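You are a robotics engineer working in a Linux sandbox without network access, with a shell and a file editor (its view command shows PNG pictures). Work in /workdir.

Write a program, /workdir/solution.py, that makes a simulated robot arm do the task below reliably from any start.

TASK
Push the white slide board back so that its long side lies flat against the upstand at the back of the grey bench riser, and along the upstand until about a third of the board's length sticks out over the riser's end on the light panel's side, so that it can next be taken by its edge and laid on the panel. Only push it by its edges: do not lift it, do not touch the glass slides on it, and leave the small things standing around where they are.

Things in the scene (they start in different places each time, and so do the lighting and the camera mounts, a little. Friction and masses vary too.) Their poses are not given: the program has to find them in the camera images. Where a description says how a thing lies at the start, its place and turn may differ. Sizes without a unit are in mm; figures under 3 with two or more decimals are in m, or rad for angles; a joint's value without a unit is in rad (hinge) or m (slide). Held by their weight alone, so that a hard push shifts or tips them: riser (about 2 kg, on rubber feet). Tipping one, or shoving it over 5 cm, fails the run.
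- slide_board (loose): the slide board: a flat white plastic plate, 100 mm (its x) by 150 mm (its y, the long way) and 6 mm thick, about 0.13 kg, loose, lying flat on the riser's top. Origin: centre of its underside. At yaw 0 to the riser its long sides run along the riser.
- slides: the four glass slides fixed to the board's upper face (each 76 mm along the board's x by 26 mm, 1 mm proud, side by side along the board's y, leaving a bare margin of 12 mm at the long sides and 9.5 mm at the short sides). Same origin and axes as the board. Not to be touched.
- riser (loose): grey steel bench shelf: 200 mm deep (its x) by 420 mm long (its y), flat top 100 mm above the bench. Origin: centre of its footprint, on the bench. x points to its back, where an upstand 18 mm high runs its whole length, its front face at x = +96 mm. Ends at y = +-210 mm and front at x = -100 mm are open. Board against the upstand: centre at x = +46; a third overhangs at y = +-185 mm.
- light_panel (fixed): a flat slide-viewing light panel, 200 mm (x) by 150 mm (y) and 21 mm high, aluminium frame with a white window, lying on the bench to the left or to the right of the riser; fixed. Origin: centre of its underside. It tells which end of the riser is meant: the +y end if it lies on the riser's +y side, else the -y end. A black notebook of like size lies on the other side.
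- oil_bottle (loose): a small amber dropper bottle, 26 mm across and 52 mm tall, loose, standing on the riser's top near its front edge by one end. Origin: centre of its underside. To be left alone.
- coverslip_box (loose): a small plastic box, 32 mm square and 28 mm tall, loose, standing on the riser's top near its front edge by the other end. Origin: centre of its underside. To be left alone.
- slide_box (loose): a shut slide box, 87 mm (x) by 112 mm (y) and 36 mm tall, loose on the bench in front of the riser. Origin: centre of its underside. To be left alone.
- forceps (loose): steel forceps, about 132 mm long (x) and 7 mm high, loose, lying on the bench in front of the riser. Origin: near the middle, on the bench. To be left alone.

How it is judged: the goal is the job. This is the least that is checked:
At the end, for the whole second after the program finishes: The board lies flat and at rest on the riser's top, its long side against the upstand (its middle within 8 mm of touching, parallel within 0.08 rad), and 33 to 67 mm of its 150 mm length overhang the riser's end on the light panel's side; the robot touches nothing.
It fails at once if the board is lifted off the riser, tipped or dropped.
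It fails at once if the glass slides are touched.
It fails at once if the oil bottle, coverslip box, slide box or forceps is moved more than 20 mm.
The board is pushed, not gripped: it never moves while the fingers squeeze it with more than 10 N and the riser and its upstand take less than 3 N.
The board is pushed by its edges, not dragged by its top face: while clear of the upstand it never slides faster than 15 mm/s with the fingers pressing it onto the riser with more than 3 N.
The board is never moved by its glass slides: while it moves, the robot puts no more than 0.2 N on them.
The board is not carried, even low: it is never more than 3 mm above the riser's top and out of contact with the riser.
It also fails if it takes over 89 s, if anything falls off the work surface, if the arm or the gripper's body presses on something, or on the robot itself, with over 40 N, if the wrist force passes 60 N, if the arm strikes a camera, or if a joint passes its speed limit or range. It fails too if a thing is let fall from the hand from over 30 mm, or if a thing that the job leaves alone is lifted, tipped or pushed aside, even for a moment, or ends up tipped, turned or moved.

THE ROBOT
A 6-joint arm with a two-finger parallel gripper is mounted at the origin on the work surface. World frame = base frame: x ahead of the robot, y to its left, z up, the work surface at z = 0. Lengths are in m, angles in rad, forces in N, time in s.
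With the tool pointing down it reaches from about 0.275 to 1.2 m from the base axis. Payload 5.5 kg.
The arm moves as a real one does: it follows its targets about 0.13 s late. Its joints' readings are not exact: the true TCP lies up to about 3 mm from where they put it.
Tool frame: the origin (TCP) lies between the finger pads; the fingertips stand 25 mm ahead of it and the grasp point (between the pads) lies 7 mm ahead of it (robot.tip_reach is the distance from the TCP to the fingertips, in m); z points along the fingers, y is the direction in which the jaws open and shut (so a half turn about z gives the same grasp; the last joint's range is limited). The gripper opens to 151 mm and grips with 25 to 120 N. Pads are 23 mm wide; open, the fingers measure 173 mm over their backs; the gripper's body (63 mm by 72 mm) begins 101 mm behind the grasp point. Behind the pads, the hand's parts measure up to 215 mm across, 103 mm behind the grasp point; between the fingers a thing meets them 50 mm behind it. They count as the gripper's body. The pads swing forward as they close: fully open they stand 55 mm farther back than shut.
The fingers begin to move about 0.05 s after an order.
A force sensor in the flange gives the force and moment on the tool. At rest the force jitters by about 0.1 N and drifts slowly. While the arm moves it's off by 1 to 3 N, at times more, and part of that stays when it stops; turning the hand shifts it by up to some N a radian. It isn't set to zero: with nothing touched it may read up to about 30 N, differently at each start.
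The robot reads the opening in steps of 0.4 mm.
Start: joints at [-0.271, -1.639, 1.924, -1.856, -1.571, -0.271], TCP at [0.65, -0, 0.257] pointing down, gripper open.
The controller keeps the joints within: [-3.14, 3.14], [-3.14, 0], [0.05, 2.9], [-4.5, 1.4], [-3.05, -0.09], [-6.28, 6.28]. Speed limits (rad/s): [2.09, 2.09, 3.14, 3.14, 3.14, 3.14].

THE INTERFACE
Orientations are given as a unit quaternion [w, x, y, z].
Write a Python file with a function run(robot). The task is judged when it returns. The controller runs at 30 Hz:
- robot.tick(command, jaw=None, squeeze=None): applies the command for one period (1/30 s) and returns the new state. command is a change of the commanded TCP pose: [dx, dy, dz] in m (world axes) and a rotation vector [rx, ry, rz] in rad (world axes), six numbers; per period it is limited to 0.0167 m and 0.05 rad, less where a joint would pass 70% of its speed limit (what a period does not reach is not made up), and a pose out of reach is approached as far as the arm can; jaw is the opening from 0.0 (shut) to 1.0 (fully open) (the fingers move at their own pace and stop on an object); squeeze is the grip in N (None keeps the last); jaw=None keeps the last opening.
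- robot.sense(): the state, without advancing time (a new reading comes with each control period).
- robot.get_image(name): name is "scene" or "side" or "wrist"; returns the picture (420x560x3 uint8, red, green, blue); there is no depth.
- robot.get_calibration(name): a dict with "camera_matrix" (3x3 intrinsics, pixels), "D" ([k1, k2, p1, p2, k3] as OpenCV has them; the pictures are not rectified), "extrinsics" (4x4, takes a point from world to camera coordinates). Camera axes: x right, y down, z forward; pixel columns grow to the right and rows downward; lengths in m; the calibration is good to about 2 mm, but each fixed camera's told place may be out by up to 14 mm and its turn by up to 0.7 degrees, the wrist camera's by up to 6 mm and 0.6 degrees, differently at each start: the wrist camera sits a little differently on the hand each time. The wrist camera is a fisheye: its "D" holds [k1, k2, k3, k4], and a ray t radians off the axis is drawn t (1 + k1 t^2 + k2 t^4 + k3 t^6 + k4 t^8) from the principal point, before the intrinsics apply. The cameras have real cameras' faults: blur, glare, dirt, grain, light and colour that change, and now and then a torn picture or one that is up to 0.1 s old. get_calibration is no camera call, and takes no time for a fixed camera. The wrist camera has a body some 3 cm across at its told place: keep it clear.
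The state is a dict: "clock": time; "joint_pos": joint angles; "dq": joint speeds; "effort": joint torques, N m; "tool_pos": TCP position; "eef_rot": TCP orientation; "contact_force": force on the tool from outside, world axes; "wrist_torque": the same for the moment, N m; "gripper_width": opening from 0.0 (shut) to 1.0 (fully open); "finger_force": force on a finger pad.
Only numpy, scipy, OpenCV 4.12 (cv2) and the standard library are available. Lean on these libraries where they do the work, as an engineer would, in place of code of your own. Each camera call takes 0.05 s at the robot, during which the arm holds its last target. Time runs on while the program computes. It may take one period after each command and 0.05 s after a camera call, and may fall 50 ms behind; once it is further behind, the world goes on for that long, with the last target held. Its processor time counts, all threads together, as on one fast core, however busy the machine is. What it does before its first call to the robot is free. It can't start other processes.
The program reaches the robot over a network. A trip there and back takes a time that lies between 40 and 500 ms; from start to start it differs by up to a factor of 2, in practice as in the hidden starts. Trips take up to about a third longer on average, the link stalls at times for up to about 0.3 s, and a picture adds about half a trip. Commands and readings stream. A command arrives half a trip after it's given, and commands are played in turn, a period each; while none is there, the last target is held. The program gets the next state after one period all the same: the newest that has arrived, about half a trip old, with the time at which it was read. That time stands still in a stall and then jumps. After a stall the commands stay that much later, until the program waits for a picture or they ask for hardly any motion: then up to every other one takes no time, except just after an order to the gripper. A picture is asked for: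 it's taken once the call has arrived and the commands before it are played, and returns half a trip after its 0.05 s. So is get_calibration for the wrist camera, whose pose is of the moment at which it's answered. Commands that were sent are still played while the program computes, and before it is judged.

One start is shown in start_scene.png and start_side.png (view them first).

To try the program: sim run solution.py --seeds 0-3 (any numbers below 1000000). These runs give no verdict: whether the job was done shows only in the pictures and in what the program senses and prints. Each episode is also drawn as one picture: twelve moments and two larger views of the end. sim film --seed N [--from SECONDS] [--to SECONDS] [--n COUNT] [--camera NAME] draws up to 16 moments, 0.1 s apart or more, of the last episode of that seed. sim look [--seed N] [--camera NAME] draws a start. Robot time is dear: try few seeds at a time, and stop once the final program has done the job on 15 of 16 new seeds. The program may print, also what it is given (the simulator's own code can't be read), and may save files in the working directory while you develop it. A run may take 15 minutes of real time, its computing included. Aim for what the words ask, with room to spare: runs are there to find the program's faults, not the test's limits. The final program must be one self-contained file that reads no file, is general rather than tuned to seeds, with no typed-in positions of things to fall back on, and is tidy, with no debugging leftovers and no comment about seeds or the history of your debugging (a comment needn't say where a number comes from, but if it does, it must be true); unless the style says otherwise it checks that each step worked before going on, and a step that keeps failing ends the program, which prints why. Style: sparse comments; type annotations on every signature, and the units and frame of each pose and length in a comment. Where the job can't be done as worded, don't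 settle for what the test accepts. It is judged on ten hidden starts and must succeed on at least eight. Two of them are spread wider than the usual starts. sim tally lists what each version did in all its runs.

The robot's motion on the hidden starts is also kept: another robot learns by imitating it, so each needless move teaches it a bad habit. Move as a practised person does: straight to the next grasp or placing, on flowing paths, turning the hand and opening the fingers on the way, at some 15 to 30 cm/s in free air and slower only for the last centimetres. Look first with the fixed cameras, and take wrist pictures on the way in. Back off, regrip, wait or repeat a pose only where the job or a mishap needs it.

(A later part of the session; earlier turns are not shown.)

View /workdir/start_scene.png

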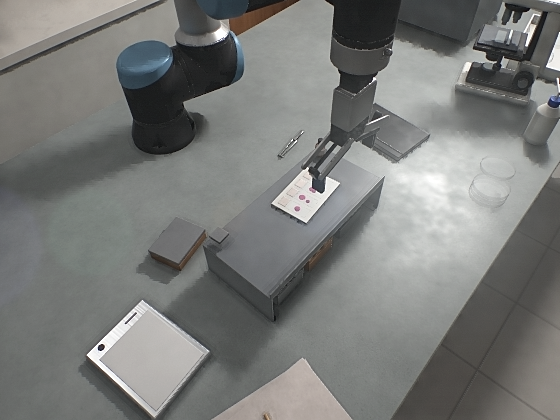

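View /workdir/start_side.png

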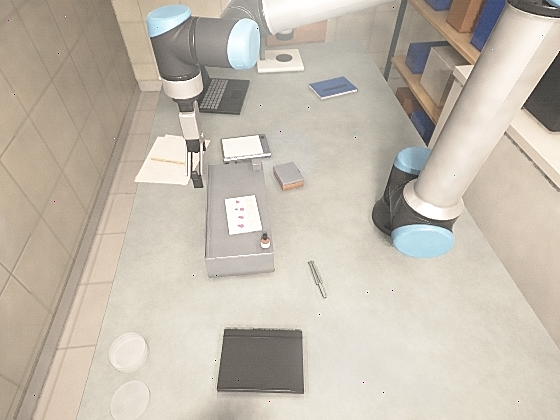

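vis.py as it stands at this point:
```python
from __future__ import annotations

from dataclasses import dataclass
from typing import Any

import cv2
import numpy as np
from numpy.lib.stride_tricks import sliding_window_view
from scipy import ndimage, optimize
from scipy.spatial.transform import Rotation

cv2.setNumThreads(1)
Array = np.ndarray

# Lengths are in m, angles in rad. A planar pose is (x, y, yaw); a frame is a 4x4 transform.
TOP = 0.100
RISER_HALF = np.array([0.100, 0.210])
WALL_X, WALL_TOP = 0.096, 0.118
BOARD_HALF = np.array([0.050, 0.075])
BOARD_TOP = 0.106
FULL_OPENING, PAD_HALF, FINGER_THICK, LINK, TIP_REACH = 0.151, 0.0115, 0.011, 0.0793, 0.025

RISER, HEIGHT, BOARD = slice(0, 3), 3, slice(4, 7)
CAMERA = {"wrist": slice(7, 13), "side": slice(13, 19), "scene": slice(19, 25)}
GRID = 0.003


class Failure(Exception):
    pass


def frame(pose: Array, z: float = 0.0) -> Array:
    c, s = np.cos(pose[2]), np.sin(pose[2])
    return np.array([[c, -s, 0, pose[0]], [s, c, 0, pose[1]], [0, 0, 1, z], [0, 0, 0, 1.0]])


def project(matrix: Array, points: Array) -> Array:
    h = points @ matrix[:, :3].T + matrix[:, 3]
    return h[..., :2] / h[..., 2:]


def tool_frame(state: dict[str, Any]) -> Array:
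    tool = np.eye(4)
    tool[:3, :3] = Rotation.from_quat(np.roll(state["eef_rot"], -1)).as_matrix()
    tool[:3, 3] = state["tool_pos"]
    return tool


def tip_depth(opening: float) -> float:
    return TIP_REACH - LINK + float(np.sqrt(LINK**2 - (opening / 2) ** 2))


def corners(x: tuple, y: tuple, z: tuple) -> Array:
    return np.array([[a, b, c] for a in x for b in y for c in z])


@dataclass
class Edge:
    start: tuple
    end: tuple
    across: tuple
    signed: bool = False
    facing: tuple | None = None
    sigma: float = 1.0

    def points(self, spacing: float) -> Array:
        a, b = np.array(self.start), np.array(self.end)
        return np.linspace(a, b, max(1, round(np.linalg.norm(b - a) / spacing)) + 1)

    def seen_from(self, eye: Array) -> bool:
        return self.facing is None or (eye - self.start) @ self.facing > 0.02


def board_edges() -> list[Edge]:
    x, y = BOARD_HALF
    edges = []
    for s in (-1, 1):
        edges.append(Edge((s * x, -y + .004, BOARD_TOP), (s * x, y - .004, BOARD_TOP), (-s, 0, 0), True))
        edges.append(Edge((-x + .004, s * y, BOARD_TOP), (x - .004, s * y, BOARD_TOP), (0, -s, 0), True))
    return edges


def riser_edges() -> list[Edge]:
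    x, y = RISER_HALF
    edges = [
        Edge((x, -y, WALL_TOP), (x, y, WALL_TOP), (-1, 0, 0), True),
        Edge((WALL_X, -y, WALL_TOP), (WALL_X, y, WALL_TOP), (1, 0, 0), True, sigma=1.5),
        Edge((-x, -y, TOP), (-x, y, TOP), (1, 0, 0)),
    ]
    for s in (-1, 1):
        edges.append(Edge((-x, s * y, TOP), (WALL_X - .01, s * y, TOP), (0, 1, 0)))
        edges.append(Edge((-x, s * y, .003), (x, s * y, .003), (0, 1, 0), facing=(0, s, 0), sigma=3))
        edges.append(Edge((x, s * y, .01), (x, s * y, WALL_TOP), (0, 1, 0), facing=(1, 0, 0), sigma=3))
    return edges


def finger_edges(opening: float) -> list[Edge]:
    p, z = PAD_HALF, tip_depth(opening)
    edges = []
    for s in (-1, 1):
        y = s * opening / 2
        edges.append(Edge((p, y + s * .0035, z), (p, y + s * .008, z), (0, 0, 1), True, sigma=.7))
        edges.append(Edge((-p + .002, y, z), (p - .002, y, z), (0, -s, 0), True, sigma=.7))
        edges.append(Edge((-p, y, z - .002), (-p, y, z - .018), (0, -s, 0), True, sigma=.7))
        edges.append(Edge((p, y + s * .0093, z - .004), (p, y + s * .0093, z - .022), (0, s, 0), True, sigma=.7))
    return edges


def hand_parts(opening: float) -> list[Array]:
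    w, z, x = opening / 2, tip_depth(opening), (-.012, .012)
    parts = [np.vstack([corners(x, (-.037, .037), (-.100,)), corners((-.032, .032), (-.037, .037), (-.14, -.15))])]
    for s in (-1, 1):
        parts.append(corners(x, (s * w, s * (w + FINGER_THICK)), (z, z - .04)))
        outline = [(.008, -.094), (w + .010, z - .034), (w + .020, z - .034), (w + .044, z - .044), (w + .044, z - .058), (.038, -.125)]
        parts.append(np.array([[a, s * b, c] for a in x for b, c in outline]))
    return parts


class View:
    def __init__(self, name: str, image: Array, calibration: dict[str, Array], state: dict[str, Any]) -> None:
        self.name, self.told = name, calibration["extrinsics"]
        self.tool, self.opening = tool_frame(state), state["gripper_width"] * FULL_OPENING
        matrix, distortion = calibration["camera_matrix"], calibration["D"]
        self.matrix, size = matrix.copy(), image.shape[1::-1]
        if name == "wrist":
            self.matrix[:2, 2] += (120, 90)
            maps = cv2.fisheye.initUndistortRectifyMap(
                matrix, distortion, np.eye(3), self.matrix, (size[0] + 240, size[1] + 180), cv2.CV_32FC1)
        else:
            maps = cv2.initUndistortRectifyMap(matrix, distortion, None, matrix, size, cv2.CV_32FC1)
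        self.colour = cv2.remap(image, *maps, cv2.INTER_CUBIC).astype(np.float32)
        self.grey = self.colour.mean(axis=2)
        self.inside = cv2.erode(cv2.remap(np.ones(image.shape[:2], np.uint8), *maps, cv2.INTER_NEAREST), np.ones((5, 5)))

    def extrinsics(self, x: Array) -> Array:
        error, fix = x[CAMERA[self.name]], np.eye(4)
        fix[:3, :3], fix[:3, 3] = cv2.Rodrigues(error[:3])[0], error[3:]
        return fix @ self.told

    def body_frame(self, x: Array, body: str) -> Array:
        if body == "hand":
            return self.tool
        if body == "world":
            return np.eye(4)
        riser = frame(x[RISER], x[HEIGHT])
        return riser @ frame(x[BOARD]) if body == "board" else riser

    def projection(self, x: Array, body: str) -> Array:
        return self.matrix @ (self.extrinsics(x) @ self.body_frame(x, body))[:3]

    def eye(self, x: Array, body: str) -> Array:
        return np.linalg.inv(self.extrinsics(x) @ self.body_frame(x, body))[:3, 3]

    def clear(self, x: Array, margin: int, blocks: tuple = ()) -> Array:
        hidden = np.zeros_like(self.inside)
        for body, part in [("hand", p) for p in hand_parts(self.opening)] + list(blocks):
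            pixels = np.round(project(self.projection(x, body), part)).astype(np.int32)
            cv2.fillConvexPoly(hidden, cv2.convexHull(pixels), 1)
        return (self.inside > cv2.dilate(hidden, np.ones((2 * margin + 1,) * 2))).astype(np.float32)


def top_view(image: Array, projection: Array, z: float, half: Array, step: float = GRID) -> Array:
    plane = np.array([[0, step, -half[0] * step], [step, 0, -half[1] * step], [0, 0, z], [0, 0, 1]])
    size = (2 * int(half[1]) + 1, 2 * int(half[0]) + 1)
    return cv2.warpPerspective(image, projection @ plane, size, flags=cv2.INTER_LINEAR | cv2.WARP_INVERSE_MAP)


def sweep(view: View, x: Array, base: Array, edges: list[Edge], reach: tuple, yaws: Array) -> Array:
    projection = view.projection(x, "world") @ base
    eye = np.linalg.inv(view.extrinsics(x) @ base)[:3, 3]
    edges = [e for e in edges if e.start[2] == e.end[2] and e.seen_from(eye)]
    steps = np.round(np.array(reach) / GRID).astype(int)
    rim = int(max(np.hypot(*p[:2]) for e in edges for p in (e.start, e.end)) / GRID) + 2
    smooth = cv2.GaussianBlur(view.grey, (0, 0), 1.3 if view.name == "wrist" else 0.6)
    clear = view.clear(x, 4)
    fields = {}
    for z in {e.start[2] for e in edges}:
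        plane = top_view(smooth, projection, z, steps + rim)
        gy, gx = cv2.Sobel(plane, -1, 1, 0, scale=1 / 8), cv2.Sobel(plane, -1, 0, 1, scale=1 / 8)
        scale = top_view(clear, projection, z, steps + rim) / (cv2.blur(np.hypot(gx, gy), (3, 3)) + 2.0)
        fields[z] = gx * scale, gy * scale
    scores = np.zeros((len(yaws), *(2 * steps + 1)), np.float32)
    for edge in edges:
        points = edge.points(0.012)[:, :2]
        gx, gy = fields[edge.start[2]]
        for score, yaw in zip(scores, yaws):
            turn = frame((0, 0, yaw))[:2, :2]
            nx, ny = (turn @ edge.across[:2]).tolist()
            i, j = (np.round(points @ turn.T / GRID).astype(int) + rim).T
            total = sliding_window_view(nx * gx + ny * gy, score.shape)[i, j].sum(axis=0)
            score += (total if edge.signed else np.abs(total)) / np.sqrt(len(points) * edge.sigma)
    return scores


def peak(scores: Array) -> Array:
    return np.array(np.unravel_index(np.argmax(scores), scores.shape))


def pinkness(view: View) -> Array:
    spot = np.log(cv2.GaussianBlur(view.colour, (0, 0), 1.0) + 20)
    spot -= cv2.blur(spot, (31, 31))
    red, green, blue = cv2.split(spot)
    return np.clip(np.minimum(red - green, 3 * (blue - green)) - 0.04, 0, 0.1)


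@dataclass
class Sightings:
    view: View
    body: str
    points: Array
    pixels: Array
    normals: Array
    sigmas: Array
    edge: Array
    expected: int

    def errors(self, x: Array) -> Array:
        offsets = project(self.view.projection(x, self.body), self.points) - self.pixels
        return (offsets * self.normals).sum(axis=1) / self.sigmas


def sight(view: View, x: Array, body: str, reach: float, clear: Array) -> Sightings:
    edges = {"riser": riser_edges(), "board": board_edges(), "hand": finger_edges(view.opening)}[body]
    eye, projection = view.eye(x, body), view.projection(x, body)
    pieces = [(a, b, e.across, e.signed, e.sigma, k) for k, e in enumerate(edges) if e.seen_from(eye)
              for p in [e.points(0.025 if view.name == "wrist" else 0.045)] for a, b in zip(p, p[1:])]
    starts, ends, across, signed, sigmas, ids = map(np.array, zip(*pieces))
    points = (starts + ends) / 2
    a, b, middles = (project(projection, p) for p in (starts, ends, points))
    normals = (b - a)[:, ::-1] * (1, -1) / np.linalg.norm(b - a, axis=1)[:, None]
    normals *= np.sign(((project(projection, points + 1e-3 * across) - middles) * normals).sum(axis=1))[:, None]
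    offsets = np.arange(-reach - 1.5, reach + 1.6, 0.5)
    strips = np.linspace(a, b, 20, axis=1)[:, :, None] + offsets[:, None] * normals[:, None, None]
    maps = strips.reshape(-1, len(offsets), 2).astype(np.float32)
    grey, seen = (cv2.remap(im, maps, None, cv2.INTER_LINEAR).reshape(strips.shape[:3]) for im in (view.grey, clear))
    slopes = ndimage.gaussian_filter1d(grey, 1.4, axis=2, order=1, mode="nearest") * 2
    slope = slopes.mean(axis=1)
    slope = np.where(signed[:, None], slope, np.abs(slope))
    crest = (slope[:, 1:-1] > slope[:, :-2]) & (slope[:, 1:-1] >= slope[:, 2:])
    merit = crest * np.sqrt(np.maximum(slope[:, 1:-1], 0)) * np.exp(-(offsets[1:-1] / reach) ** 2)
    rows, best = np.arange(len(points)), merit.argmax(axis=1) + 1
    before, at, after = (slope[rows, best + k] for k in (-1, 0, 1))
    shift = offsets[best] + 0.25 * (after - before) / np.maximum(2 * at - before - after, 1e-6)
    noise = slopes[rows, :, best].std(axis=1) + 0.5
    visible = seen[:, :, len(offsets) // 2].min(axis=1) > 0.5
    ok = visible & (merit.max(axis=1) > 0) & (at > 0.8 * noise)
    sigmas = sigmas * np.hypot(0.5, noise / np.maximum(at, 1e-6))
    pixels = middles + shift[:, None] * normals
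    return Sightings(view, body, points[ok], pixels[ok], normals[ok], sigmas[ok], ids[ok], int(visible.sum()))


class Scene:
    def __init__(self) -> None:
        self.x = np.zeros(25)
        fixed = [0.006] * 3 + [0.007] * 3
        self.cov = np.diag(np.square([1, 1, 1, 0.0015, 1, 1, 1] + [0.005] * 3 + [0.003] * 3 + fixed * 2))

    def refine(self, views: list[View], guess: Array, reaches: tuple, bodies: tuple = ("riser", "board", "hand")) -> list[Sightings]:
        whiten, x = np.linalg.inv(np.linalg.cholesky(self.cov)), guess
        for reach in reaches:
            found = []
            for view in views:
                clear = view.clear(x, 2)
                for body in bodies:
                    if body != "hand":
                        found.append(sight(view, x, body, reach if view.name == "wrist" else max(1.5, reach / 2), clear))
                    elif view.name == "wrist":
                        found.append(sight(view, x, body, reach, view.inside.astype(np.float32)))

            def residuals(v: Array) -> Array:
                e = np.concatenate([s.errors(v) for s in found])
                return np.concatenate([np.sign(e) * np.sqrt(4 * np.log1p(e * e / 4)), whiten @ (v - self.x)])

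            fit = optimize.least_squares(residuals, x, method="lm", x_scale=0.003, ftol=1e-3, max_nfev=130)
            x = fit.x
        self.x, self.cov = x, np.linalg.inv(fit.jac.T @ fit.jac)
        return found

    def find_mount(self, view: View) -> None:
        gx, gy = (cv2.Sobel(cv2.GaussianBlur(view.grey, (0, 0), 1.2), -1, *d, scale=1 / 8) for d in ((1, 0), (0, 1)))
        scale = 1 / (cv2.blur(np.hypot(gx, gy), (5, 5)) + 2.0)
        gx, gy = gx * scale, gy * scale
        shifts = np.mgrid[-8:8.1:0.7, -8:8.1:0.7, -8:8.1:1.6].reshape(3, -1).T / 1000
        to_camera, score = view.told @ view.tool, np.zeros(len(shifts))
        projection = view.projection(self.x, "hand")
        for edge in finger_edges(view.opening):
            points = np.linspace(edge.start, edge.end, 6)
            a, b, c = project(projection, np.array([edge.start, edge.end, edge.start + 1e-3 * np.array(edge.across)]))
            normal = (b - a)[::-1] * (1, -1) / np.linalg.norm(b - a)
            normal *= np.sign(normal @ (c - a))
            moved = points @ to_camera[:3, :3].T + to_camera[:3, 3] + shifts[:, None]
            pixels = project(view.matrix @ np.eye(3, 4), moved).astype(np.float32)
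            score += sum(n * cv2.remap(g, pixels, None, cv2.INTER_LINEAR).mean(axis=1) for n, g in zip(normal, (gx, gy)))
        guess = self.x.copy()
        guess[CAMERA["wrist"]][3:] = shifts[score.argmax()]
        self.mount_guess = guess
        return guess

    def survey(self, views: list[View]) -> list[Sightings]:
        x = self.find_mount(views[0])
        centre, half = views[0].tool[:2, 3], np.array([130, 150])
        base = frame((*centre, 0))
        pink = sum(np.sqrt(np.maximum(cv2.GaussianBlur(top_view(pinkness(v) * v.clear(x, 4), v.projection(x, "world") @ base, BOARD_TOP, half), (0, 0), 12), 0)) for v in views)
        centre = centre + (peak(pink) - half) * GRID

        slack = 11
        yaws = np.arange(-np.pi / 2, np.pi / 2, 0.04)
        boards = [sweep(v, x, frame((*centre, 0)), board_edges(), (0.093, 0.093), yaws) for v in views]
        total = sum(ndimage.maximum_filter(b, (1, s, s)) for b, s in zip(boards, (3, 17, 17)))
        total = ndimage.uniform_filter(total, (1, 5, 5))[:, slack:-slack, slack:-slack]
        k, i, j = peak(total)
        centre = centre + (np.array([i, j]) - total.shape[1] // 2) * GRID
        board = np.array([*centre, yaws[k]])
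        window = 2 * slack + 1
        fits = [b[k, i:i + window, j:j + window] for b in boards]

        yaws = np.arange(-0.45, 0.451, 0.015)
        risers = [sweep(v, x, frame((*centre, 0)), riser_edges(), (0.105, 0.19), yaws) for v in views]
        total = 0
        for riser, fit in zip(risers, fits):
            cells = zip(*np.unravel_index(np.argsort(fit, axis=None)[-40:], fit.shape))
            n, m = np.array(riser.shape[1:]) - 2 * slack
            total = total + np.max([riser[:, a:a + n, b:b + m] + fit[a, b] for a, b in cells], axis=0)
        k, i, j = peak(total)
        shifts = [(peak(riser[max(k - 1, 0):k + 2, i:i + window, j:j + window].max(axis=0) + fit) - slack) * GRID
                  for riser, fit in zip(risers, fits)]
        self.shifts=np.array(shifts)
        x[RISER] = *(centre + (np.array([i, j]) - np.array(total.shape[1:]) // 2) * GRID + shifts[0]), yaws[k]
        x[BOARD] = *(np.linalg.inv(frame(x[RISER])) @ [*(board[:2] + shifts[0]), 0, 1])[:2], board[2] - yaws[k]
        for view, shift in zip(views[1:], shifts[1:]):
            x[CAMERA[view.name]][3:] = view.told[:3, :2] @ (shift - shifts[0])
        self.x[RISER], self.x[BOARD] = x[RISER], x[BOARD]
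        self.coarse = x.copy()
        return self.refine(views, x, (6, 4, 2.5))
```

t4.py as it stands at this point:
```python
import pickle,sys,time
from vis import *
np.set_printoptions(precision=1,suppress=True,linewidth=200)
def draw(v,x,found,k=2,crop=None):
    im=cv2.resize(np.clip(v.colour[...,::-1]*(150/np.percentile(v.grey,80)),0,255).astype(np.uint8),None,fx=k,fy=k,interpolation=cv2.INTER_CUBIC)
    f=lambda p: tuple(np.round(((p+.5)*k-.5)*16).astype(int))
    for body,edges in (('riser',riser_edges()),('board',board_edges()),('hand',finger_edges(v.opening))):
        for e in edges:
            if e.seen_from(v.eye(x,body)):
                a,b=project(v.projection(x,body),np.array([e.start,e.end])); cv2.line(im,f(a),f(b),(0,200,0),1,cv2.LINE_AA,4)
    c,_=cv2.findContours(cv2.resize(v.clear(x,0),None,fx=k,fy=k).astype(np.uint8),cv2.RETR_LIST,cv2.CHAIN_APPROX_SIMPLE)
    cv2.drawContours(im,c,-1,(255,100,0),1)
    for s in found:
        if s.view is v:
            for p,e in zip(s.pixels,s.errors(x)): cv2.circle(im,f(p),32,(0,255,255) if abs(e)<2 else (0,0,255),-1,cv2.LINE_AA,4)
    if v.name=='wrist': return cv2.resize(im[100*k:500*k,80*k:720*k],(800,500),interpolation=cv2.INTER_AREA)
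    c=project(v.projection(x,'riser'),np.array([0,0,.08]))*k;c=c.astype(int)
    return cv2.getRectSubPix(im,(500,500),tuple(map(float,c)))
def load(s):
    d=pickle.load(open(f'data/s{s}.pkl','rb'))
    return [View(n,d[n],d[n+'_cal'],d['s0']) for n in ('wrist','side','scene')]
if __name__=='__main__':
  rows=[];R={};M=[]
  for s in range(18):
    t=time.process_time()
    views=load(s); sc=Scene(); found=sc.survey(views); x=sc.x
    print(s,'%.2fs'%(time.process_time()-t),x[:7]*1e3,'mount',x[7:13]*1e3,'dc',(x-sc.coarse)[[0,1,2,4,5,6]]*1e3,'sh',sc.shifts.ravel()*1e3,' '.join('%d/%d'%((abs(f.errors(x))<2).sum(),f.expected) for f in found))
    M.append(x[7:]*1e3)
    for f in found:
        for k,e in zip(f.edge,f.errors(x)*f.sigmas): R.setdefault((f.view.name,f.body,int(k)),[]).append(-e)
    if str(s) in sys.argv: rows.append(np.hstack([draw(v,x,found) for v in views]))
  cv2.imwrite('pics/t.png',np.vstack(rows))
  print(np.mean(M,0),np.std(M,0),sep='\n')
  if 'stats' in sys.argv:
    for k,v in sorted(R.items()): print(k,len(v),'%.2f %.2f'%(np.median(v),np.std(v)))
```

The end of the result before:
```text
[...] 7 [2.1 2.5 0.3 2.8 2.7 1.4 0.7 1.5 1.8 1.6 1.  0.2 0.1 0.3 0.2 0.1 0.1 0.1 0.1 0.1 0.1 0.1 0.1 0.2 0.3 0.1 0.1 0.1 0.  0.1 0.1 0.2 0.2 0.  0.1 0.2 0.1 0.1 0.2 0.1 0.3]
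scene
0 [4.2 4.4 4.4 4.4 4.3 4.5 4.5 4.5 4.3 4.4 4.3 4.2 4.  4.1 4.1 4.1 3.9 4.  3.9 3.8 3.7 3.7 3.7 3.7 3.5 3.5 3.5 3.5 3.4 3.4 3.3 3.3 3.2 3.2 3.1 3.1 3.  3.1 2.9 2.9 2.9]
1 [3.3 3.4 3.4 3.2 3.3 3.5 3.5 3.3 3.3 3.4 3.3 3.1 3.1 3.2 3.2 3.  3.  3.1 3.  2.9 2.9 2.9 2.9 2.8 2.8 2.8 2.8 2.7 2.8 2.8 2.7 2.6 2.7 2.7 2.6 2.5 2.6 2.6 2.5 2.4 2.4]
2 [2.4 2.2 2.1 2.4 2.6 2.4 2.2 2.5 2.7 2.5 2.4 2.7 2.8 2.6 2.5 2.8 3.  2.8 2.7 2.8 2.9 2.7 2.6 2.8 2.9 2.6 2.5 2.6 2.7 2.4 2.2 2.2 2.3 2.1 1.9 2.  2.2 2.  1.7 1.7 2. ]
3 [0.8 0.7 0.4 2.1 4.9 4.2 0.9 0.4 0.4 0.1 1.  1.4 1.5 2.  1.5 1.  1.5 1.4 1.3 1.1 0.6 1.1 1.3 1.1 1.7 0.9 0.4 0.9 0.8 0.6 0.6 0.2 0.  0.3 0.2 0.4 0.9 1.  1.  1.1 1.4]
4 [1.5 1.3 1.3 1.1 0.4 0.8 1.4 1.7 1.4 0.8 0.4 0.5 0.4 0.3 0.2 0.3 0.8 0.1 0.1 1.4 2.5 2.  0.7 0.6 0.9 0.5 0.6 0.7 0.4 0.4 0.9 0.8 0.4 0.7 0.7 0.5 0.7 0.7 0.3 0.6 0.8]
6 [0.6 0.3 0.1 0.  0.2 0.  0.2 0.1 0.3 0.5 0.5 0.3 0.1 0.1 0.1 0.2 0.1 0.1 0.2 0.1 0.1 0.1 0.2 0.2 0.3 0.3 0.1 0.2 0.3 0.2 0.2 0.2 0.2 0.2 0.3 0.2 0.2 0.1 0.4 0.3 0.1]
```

```bash
cd /workdir; python3 - <<'E'
s=open('vis.py').read()
s=s.replace("reach: tuple, yaws: Array) -> Array:","reach: tuple, yaws: Array, step: float = GRID) -> Array:")
a=s.index("def sweep");b=s.index("def peak")
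body=s[a:b]; h,rest=body.split("\n",1)
rest=rest.replace("GRID","step").replace("steps + rim)","steps + rim, step)")
s=s[:a]+h+"\n"+rest+s[b:]
s=s.replace("""        return self.refine(views, x, (6, 4, 2.5))
""","""        prior = self.x.copy(), self.cov.copy()
        self.refine(views, x, (6, 4))
        x = self.x
        along = sum(w * sweep(v, x, frame(x[RISER], x[HEIGHT]), riser_edges(), (0.0015, 0.15), np.zeros(1), 0.0015)[0].max(axis=0) for v, w in zip(views, (2, 1, 1)))
        slip = (along.argmax() - len(along) // 2) * 0.0015
        self.margin = along.max() - along[np.abs(np.arange(len(along)) - along.argmax()) > 8].max()
        x[RISER][:2] += frame(x[RISER])[:2, 1] * slip
        x[BOARD][1] -= slip
        self.x, self.cov = prior
        return self.refine(views, x, (4, 2.5))
""")
s=s.replace("edges.append(Edge((-p, y, z - .002), (-p, y, z - .018), (0, -s, 0), True, sigma=.7))","edges.append(Edge((-p, y + s * .0003, z - .002), (-p, y + s * .0003, z - .018), (0, -s, 0), True))")
open('vis.py','w').write(s)
s=open('t4.py').read()
s=s.replace("'sh',sc.shifts.ravel()*1e3,","'m %.1f'%sc.margin,").replace("    M.append(","    pickle.dump((x,sc.cov),open(f'data/x{s}.pkl','wb'))\n    M.append(").replace("  cv2.imwrite('pics/t.png',np.vstack(rows))","  if rows: cv2.imwrite('pics/t.png',np.vstack(rows))")
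open('t4.py','w').write(s)
E
OMP_NUM_THREADS=1 python3 t4.py
cat > t7.py <<'E'
from t4 import *
rows=[]
for s in range(18):
    views=load(s);x,_=pickle.load(open(f'data/x{s}.pkl','rb'))
    row=[]
    for v in views[1:]:
        im=np.clip(top_view(v.colour,v.projection(x,'riser'),.1,np.array([160,225]),.001)[20:160][::-1,::-1,::-1],0,255).astype(np.uint8).copy()
        for y in (-210,-170,-130,130,170,210): cv2.line(im,(225-y,0),(225-y,140),(0,160,0),1)
        for xx in (-100,-60): cv2.line(im,(0,-1-xx),(451,-1-xx),(0,160,0),1)
        cv2.putText(im,str(s),(200,130),0,.6,(0,0,255))
        row.append(im)
    rows.append(np.hstack(row))
cv2.imwrite('pics/t.png',np.hstack([np.vstack(rows[:9]),np.vstack(rows[9:])]))
E
python3 t7.py
```

View /workdir/pics/t.png

```text
0 0.86s [ 563.9   34.4  113.2   -0.6   -5.8  -19.8 1361.8] mount [-5.6 -2.6 -3.7 -3.8  1.7 -1.9] dc [-2.2 -1.6 -6.8  2.7  0.4 12.6] m 10.1 50/55 20/20 8/8 31/34 10/10 31/40 7/7
1 0.75s [ 559.4   70.8 -110.8    2.9   -3.5   40.5 -126.2] mount [-0.7 -8.9 -5.6  2.9  3.5 -2.9] dc [ 2.3 -1.2 -5.8  0.9 -1.3 19.6] m 16.7 45/53 17/17 8/8 38/39 10/10 27/37 5/5
2 0.74s [ 547.     2.6  -94.2    0.3   -2.7   27.  -177.6] mount [ 2.1  6.2  4.  -0.3  4.1 -0.3] dc [-1.  -0.4 10.8 -0.2  3.2  8.2] m 15.2 50/51 20/20 8/8 39/39 10/10 34/39 7/7
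3 0.79s [485.6  31.2  24.5  -0.2 -13.5  41.6 290.6] mount [-1.1 -1.2 -2.3 -0.1  0.1 -4.2] dc [ 0.6  1.2 -5.5  0.3 -0.8 11.4] m 11.5 42/44 9/9 8/8 31/39 10/10 29/35 6/6
4 0.77s [ 574.5   43.   -96.    -0.7   -0.7  -24.  1358.2] mount [-0.5  1.2 -6.4 -0.6 -2.5  2. ] dc [-0.5  1.  -6.   0.1  0.1 -1. ] m 12.4 51/53 20/20 7/8 35/38 10/10 29/36 7/7
5 0.72s [ 507.3  -13.   -47.6   -0.3  -27.4  -13.9 -180.4] mount [ 1.4  1.4  3.3  1.1 -4.5 -0.7] dc [ -1.7   2.   -2.6   2.   -0.6 -14.6] m 11.1 44/45 9/9 7/8 38/39 10/10 37/40 8/8
6 0.81s [523.3 -60.8 -25.1   0.6  14.8  16.  -68.2] mount [ 1.6  0.6 -3.4  1.3  1.6 -6.2] dc [-0.7  2.2  4.9  0.3 -2.5 -7.4] m 12.5 50/51 18/18 8/8 39/39 8/10 38/40 8/8
7 0.75s [504.  129.9 -58.3   0.1  -7.9  68.6 245.4] mount [-1.3  1.7 -3.3 -1.9  0.6 -3.1] dc [ 0.9 -2.1  1.7 -0.9  2.9 -3.8] m 16.5 41/45 5/5 8/8 37/39 10/10 30/38 3/4
8 0.71s [535.9  99.8  75.8  -0.7 -13.6 -13.8 388.4] mount [-0.8  0.1  6.4 -1.8  1.5 -2.5] dc [-0.1  0.8  0.8 -0.5  0.3 -5.8] m 15.3 49/51 16/16 8/8 35/39 8/10 28/38 6/6
9 0.68s [485.1  89.3  70.3  -0.1   3.2  49.7 173.5] mount [ 2.1  2.7 -0.3  1.9  0.5 -3.2] dc [  0.1   2.3  -4.7   2.4  -1.4 -20.7] m 14.5 44/44 8/8 8/8 37/39 10/10 29/32 3/3
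10 0.71s [491.1 -89.7 -80.2  -0.6  10.7  72.6  77.1] mount [-0.2 -0.1 -5.  -4.3  2.3  1.5] dc [ 0.1  0.3 -5.2 -1.8 -0.5 12.9] m 16.1 48/48 13/13 7/8 36/39 10/10 34/40 7/7
11 0.71s [ 578.6  -73.3 -107.9    0.8   -9.1   26.5 -205.8] mount [0.2 4.9 2.1 1.2 4.  1.7] dc [ 0.5  1.7 -2.9  0.  -2.7 20. ] m 20.7 63/63 20/20 7/8 29/31 8/10 37/39 8/8
12 0.69s [ 523.8    2.7  -73.2   -0.7    7.   -16.2 -128.4] mount [-1.3 -0.4 -0.1 -0.8 -1.1 -6.3] dc [-0.2 -0.3  1.8 -0.3  1.3  7.3] m 12.5 43/46 17/17 8/8 37/39 10/10 38/40 7/7
13 0.72s [ 630.1   -8.2  -55.1    0.2  -11.4   40.3 -213.8] mount [12.   5.  -0.6  2.1  2.8 -4.4] dc [ -1.9   3.8   4.9   0.3  -4.1 -23. ] m 10.6 62/66 20/20 8/8 32/35 10/10 36/39 9/9
14 0.72s [491.4  63.9  92.1  -0.3 -11.4 -18.9 181.6] mount [ 2.   1.1  0.5  0.8  3.  -2.4] dc [ 0.3 -2.1  2.1 -0.6  1.2  2.4] m 8.6 44/44 10/10 8/8 36/39 10/10 28/33 6/6
15 0.72s [ 506.9  -39.9 -106.4    0.4   -9.3  -24.8 1507.9] mount [-2.9 -0.8 -1.8 -5.6 -0.1 -5.9] dc [ 0.9 -0.9 -1.4  0.1  0.3 13.7] m 13.9 48/49 10/10 8/8 38/39 10/10 37/40 10/10
16 0.69s [587.4 -37.9 -32.4   0.4  -3.4   7.6 -25. ] mount [ 1.7  4.4  2.2 -1.8  4.2 -4.2] dc [-2.6  1.1 -2.4 -0.3  1.7 -4.2] m 17.8 65/66 20/20 8/8 29/31 10/10 36/39 8/8
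17 0.73s [575.5 -87.5 -26.7   0.4  -8.6 -11.8 187.2] mount [ 4.1  5.3  6.3 -2.  -1.9 -6.5] dc [ 0.5  2.5  3.3  0.1 -2.5  8. ] m 15.2 57/60 17/17 8/8 25/29 10/10 32/39 10/10
[ 0.7  1.1 -0.4 -0.6  1.1 -2.7 -0.5 -0.4  1.5 -1.9  3.1 -3.8  0.9  0.6  2.8  0.5 -0.9  2. ]
[3.5 3.5 3.8 2.3 2.4 2.7 3.1 3.6 3.1 3.6 6.  5.4 3.4 3.3 3.5 3.2 4.5 4.6]
```

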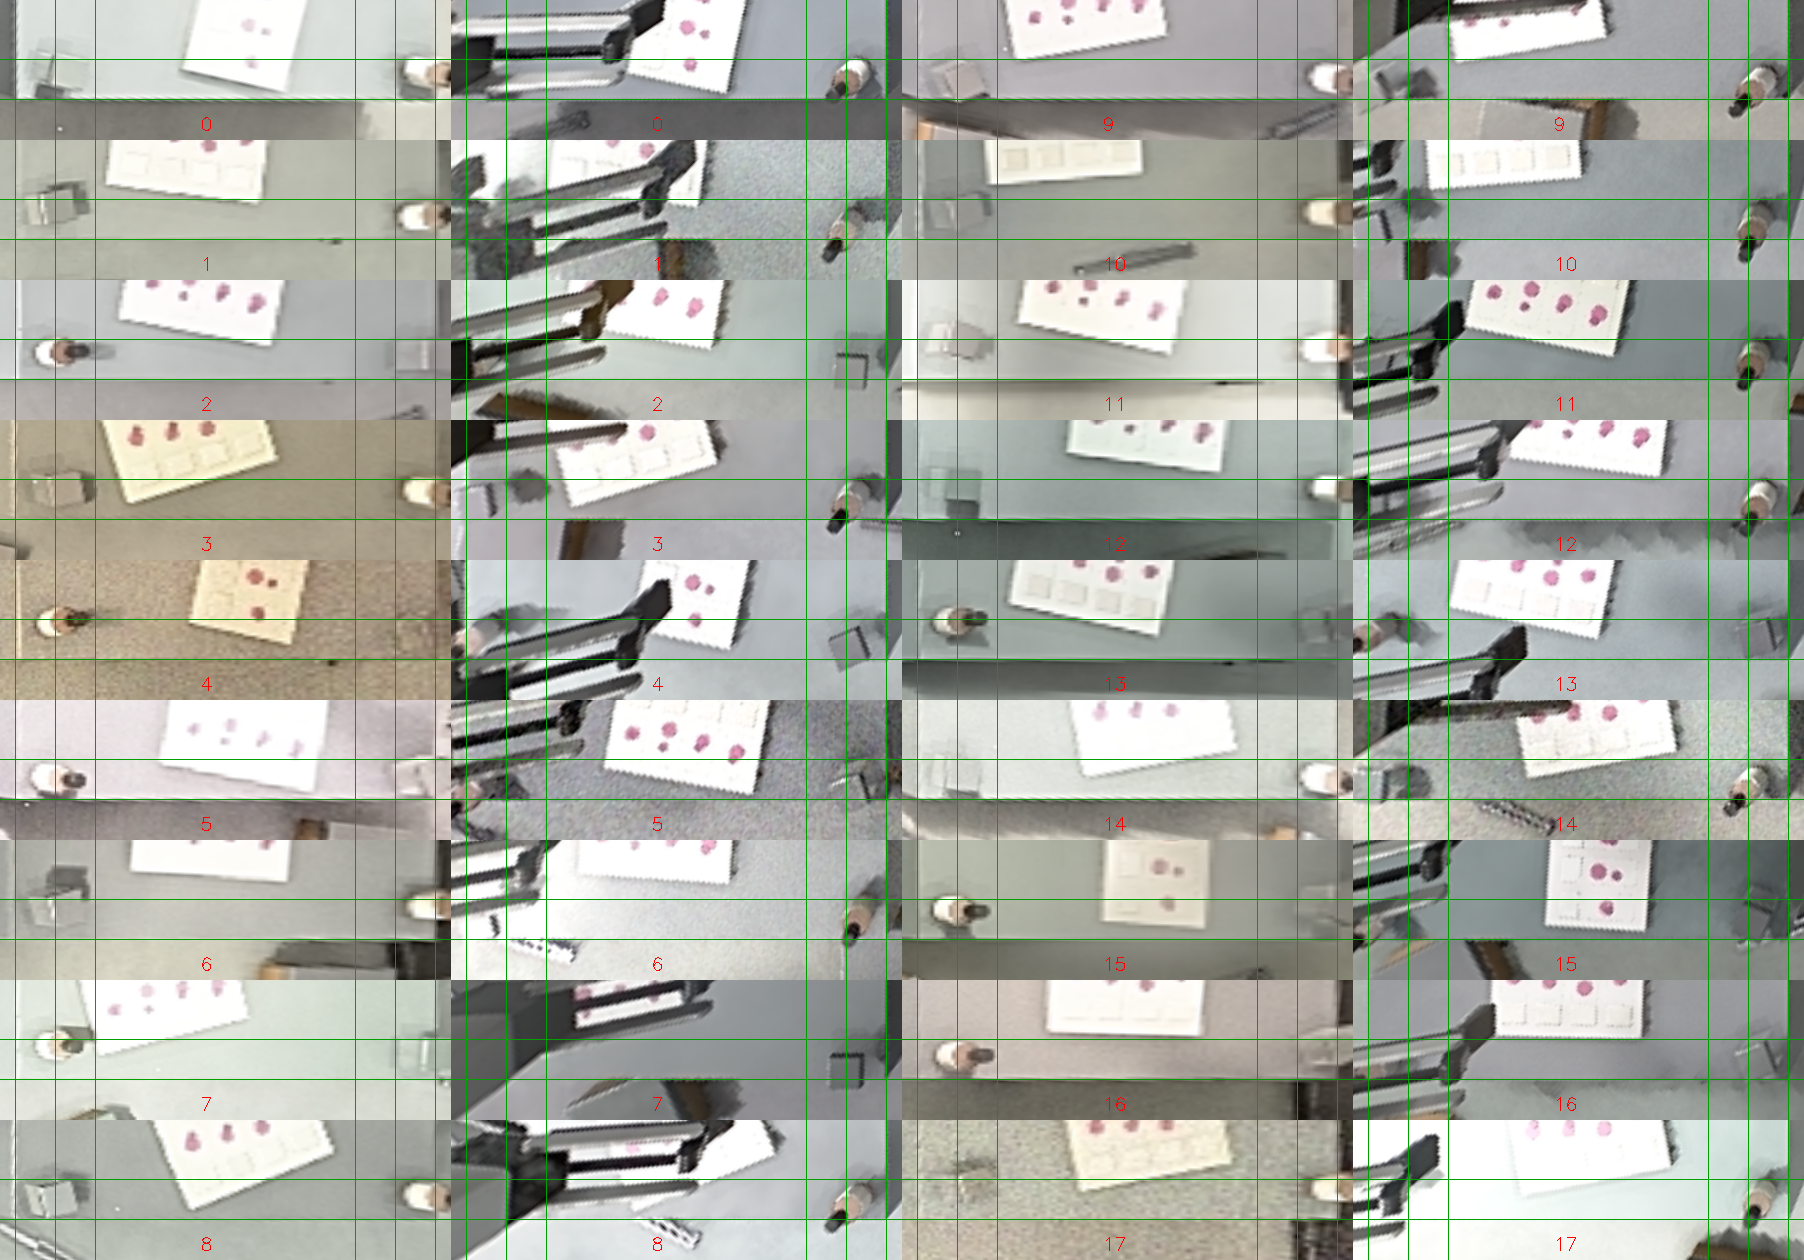

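```bash
cd /workdir; cat >> vis.py <<'E'


def blobs(image: Array, size: float) -> Array:
    return cv2.GaussianBlur(image, (0, 0), size) - cv2.GaussianBlur(image, (0, 0), 3 * size)


def board_block() -> tuple:
    return "board", corners((-.053, .053), (-.078, .078), (TOP, BOARD_TOP))


def find_small_things(views: list[View], x: Array):
    half = np.round(RISER_HALF / GRID).astype(int)
    gx, gy = np.meshgrid(*(np.arange(-h, h + 1) * GRID for h in half), indexing="ij")
    front = (gx < 0) & (gx > -0.092) & (np.abs(gy) > 0.06) & (np.abs(gy) < 0.2)
    bottle, box = 0, 0
    r = 0.016
    lid = [Edge((s * r, -r, .128), (s * r, r, .128), (1, 0, 0)) for s in (-1, 1)]
    lid += [Edge((-r, s * r, .128), (r, s * r, .128), (0, 1, 0)) for s in (-1, 1)]
    for view in views:
        projection, clear = view.projection(x, "riser"), view.clear(x, 2)
        light = np.log(view.colour + 20)
        bright, amber = light.mean(axis=2), light[..., 0] - light[..., 2]
        cues = []
        for cue, z in ((bright, 0.103), (amber, 0.124), (-bright, 0.145)):
            cues.append(np.maximum(blobs(top_view(cue, projection, z, half), 1.5), 0) * top_view(clear, projection, z, half))
        bottle = bottle + np.sqrt(cues[1] * cues[2]) + np.cbrt(np.prod(cues, axis=0))
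        box = box + sweep(view, x, frame(x[RISER], x[HEIGHT]), lid, RISER_HALF, np.arange(0, np.pi / 2, 0.2))
    i = tuple(peak(bottle * front))
    box = box.max(axis=0)
    j = tuple(peak(box * front * (gy * gy[i] < 0) * (np.hypot(gx - x[4], gy - x[5]) > 0.1)))
    m1 = bottle[i] / (bottle * front * (np.hypot(gx - gx[i], gy - gy[i]) > .02)).max()
    m2 = box[j] / (box * front * (gy * gy[i] < 0) * (np.hypot(gx - gx[j], gy - gy[j]) > .025)).max()
    return np.array([gx[i], gy[i]]), np.array([gx[j], gy[j]]), m1, m2


def find_panel_side(views: list[View], x: Array):
    step, half = 0.005, np.array([30, 130])
    riser = "riser", corners((-.105, .105), (-.215, .215), (0, WALL_TOP))
    out = []
    for view in views:
        projection = view.projection(x, "riser")
        seen = top_view(view.clear(x, 3, (riser,)), projection, 0.02, half, step) > 0.99
        light = np.log(top_view(view.grey, projection, 0.02, half, step) + 10)
        for side in (-1, 1):
            beyond = side * np.arange(-half[1], half[1] + 1) * step > RISER_HALF[1]
            v = light[seen & beyond]
            lo, mid, hi = np.percentile(v, (8, 50, 92)) if v.size > 50 else (0, 0, 0)
            out.append((v.size, lo - mid, hi - mid))
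    return out
E
sed -i 's/points = edge.points(0.012)\[:, :2\]/points = edge.points(min(0.012, np.linalg.norm(np.subtract(edge.end, edge.start)) \/ 8))[:, :2]/' vis.py
cat > t8.py <<'E'
from t4 import *
for s in range(18):
    views=load(s);x,_=pickle.load(open(f'data/x{s}.pkl','rb'))
    t=time.process_time()
    a,b,m1,m2=find_small_things(views,x)
    print(s,'%.2f'%(time.process_time()-t),a*1e3,b*1e3,'%.1f %.1f'%(m1,m2),' | '.join('%4d %5.2f %5.2f'%o for o in find_panel_side(views,x)))
E
OMP_NUM_THREADS=1 python3 t8.py
```

```text
0 0.06 [ -69. -186.] [-81.  75.] 8.3 1.0 2994 -0.11  0.54 |  927 -0.44  0.71 | 2454 -0.13  0.19 | 3580 -0.61  0.07 | 4162 -0.24  0.38 | 3113 -0.86  0.10
1 0.04 [ -75. -183.] [-72. 189.] 11.1 0.8 2987 -0.21  0.03 |  732 -0.04  0.00 | 3918 -0.05  0.35 | 3122 -0.63  0.19 | 5060 -0.37  0.47 | 3921 -0.60  0.08
2 0.04 [-75. 183.] [ -75. -186.] 4.6 1.4 2369 -0.30  0.49 | 1794 -0.68  0.17 | 3809 -0.11  0.44 | 3955 -0.94  0.06 | 4573 -0.33  0.52 | 3601 -0.71  0.28
3 0.04 [ -72. -183.] [-60. 150.] 3.6 1.0 2538 -0.77  0.34 |  915 -0.74  0.13 | 3770 -0.97  0.08 | 4010 -0.36  0.23 | 4852 -0.59  0.27 | 3056 -0.65  0.05
4 0.05 [-63. 177.] [ -66. -186.] 3.0 1.2 2831 -0.31  0.51 | 1174 -0.48  0.36 | 3832 -0.17  0.43 | 3594 -0.79  0.19 | 4875 -0.30  0.48 | 4034 -0.42  0.32
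5 0.05 [-75. 183.] [ -75. -180.] 4.8 1.1 2128 -0.94  0.42 | 1462 -0.36  0.44 | 3807 -0.81  0.12 | 4163 -0.04  0.03 | 4815 -0.52  0.35 | 3217 -0.10  0.09
6 0.04 [ -66. -183.] [-24. 144.] 3.8 1.2 1580 -0.31  0.67 | 1949 -0.32  0.19 | 3653 -0.91  0.09 | 5053 -0.13  0.15 | 4332 -0.60  0.23 | 3124 -0.44  0.17
7 0.04 [-63. 177.] [ -72. -189.] 3.9 1.4 3066 -0.88  0.16 |  186 -0.01  0.02 | 4012 -0.95  0.05 | 2563 -0.18  0.06 | 5121 -0.66  0.12 | 3669 -0.63  0.24
8 0.05 [ -75. -183.] [-78. 183.] 6.4 0.9 3525 -0.31  0.36 |  319 -0.36  0.09 | 3081 -0.16  0.32 | 3084 -0.62  0.12 | 4871 -0.30  0.29 | 3659 -0.24  0.03
9 0.05 [ -78. -186.] [-78. 180.] 11.3 1.0 2924 -0.28  0.41 |  504 -0.14  0.77 | 3836 -0.17  0.36 | 3294 -0.64  0.15 | 4847 -0.39  0.48 | 3422 -0.58  0.46
10 0.05 [ -72. -183.] [-72. 189.] 2.5 0.9 1775 -0.86  0.36 | 2318 -0.13  0.16 | 3627 -0.73  0.04 | 5069 -0.14  0.19 | 4204 -0.83  0.13 | 2947 -0.28  0.07
11 0.04 [ -69. -174.] [-66. 183.] 2.8 1.1 1441 -0.25  1.13 | 2801 -0.33  0.11 | 3563 -0.71  0.23 | 4616 -0.18  0.08 | 3833 -0.66  0.37 | 3927 -0.61  0.20
12 0.04 [ -69. -186.] [-63. 183.] 14.8 1.1 2260 -0.32  0.41 | 1427 -1.39  0.18 | 3785 -0.18  0.41 | 3938 -0.83  0.14 | 4818 -0.39  0.37 | 3491 -1.15  0.07
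13 0.05 [-63. 186.] [ -66. -186.] 4.8 1.6 2124 -1.06  0.54 | 1762 -0.60  0.11 | 2656 -0.75  0.31 | 4045 -0.06  0.32 | 3464 -0.56  0.38 | 4037 -0.09  0.17
14 0.04 [ -78. -180.] [-69. 177.] 4.9 1.2 2945 -0.97  0.22 |  675 -0.65  0.19 | 3769 -0.79  0.14 | 3391 -0.09  0.06 | 4781 -0.89  0.41 | 3405 -0.96  0.36
15 0.04 [-72. 186.] [ -63. -183.] 3.1 0.9 2086 -0.30  0.71 | 1728 -0.06  0.30 | 3713 -0.49  0.07 | 4611 -0.06  0.31 | 4302 -0.46  0.19 | 3163 -0.08  0.05
16 0.04 [-78. 186.] [ -66. -186.] 3.1 1.1 1825 -0.27  1.03 | 2141 -0.33  0.17 | 3121 -0.95  0.04 | 4324 -0.06  0.16 | 3517 -0.41  0.20 | 3666 -0.11  0.32
17 0.04 [ -69. -183.] [-66. 171.] 2.9 1.3 1088 -0.20  0.76 | 2641 -0.32  0.41 | 3056 -0.90  0.07 | 4941 -0.10  0.22 | 3195 -0.48  0.36 | 3444 -0.30  0.01
```

```bash
cd /workdir; python3 - <<'E'
s=open('vis.py').read()
s=s.replace("step: float = GRID) -> Array:\n    projection = view","step: float = GRID, blocks: tuple = ()) -> Array:\n    projection = view")
s=s.replace("clear = view.clear(x, 4)\n","clear = view.clear(x, 4, blocks)\n")
s=s.replace("np.arange(0, np.pi / 2, 0.2))","np.arange(0, np.pi / 2, 0.2), blocks=(board_block(),))")
s=s.replace("front = (gx < 0) & (gx > -0.092) & (np.abs(gy) > 0.06) & (np.abs(gy) < 0.2)","front = (gx < -.03) & (gx > -0.088) & (np.abs(gy) > 0.12) & (np.abs(gy) < 0.198)")
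s=s.replace(" * (np.hypot(gx - x[4], gy - x[5]) > 0.1)","")
s=s.replace("corners((-.032, .032), (-.037, .037), (-.14, -.15))])]","corners((-.032, .032), (-.037, .037), (-.14, -.15))])]")
a=s.index("def find_panel_side")
s=s[:a]+'''def find_panel_side(views: list[View], x: Array):
    step, half = 0.005, np.array([30, 130])
    blocks = (("riser", corners((-.105, .105), (-.215, .215), (0, WALL_TOP))),
              ("hand", corners((-.06, .06), (-.06, .06), (-.15, -.5))))
    out = []
    for view in views[1:]:
        projection = view.projection(x, "riser")
        seen = top_view(view.clear(x, 3, blocks), projection, 0.02, half, step) > 0.99
        light = np.log(top_view(cv2.blur(view.grey, (3, 3)), projection, 0.02, half, step) + 10)
        darkest, brightest = ndimage.maximum_filter(light, 7), ndimage.minimum_filter(light, 7)
        for side in (-1, 1):
            spot = ndimage.minimum_filter(seen, 7) & (side * np.arange(-half[1], half[1] + 1) * step > RISER_HALF[1])
            mid = np.median(light[spot])
            out.append((spot.sum(), darkest[spot].min() - mid, brightest[spot].max() - mid))
    return out
'''
open('vis.py','w').write(s)
E
OMP_NUM_THREADS=1 python3 t8.py
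```

```text
0 0.05 [ -69. -186.] [-72. 144.] 18.3 1.0 1617 -0.07  0.17 | 3153 -0.59  0.10 | 3678 -0.44  0.37 | 1761 -0.86  0.09
1 0.06 [ -75. -183.] [-72. 189.] 11.1 1.3 3332 -0.04  0.34 | 2746 -0.55  0.26 | 4770 -0.37  0.48 | 3356 -0.67  0.11
2 0.06 [-75. 183.] [ -75. -186.] 6.6 1.4 3121 -0.06  0.43 | 3574 -1.06  0.05 | 4156 -0.32  0.53 | 2826 -0.59  0.41
3 0.04 [ -72. -183.] [-69. 180.] 9.1 1.1 3062 -0.92  0.10 | 3597 -0.45  0.24 | 4484 -0.65  0.31 | 1503 -0.34  0.07
4 0.04 [-63. 177.] [ -66. -186.] 8.2 1.3 3101 -0.03  0.44 | 3209 -0.78  0.21 | 4503 -0.28  0.49 | 3609 -0.41  0.35
5 0.04 [-75. 183.] [ -75. -180.] 7.2 1.4 3098 -0.82  0.14 | 3763 -0.03  0.02 | 4416 -0.52  0.40 | 2296 -0.20  0.23
6 0.04 [ -66. -183.] [-81. 177.] 5.4 1.0 2734 -0.95  0.11 | 4766 -0.14  0.15 | 3796 -0.60  0.28 | 2216 -0.10  0.20
7 0.04 [-63. 177.] [ -72. -189.] 3.9 1.5 3651 -0.97  0.06 | 2156 -0.26  0.05 | 4878 -0.71  0.15 | 2310 -0.89  0.10
8 0.04 [ -75. -183.] [-78. 183.] 39.6 1.3 2402 -0.09  0.30 | 2675 -0.42  0.30 | 4526 -0.32  0.28 | 2093 -0.69  0.03
9 0.04 [ -78. -186.] [-78. 180.] 15.6 1.3 3206 -0.19  0.37 | 2881 -0.60  0.22 | 4493 -0.39  0.49 | 1156 -0.19  0.69
10 0.04 [ -72. -183.] [-72. 189.] 2.5 1.5 3240 -0.74  0.15 | 4861 -0.40  0.20 | 3704 -0.89  0.18 | 2352 -0.35  0.06
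11 0.04 [ -69. -174.] [-66. 183.] 5.1 1.1 2592 -0.82  0.38 | 4231 -0.40  0.08 | 3259 -0.74  0.41 | 3257 -0.77  0.18
12 0.04 [ -69. -186.] [-63. 183.] 17.2 1.1 3040 -0.23  0.44 | 3539 -0.85  0.18 | 4410 -0.64  0.37 | 2736 -1.17  0.06
13 0.04 [-63. 186.] [ -66. -186.] 4.8 1.6 1729 -0.65  0.40 | 3646 -0.04  0.32 | 2913 -0.57  0.65 | 3555 -0.08  0.17
14 0.04 [ -78. -180.] [-69. 177.] 4.9 1.2 3016 -0.72  0.20 | 2962 -0.04  0.06 | 4410 -1.07  0.47 | 1103 -0.53  0.14
15 0.04 [-72. 186.] [ -63. -183.] 7.3 1.2 3327 -0.61  0.06 | 4224 -0.07  0.31 | 3771 -0.48  0.39 | 2406 -0.03  0.35
16 0.05 [-78. 186.] [ -66. -186.] 7.0 1.1 2256 -0.99  0.04 | 3889 -0.05  0.16 | 2957 -0.29  0.37 | 2946 -0.10  0.32
17 0.04 [ -69. -183.] [-66. 171.] 3.7 1.3 2018 -0.75  0.07 | 4561 -0.11  0.21 | 2618 -0.38  0.61 | 2791 -0.14  0.02
```

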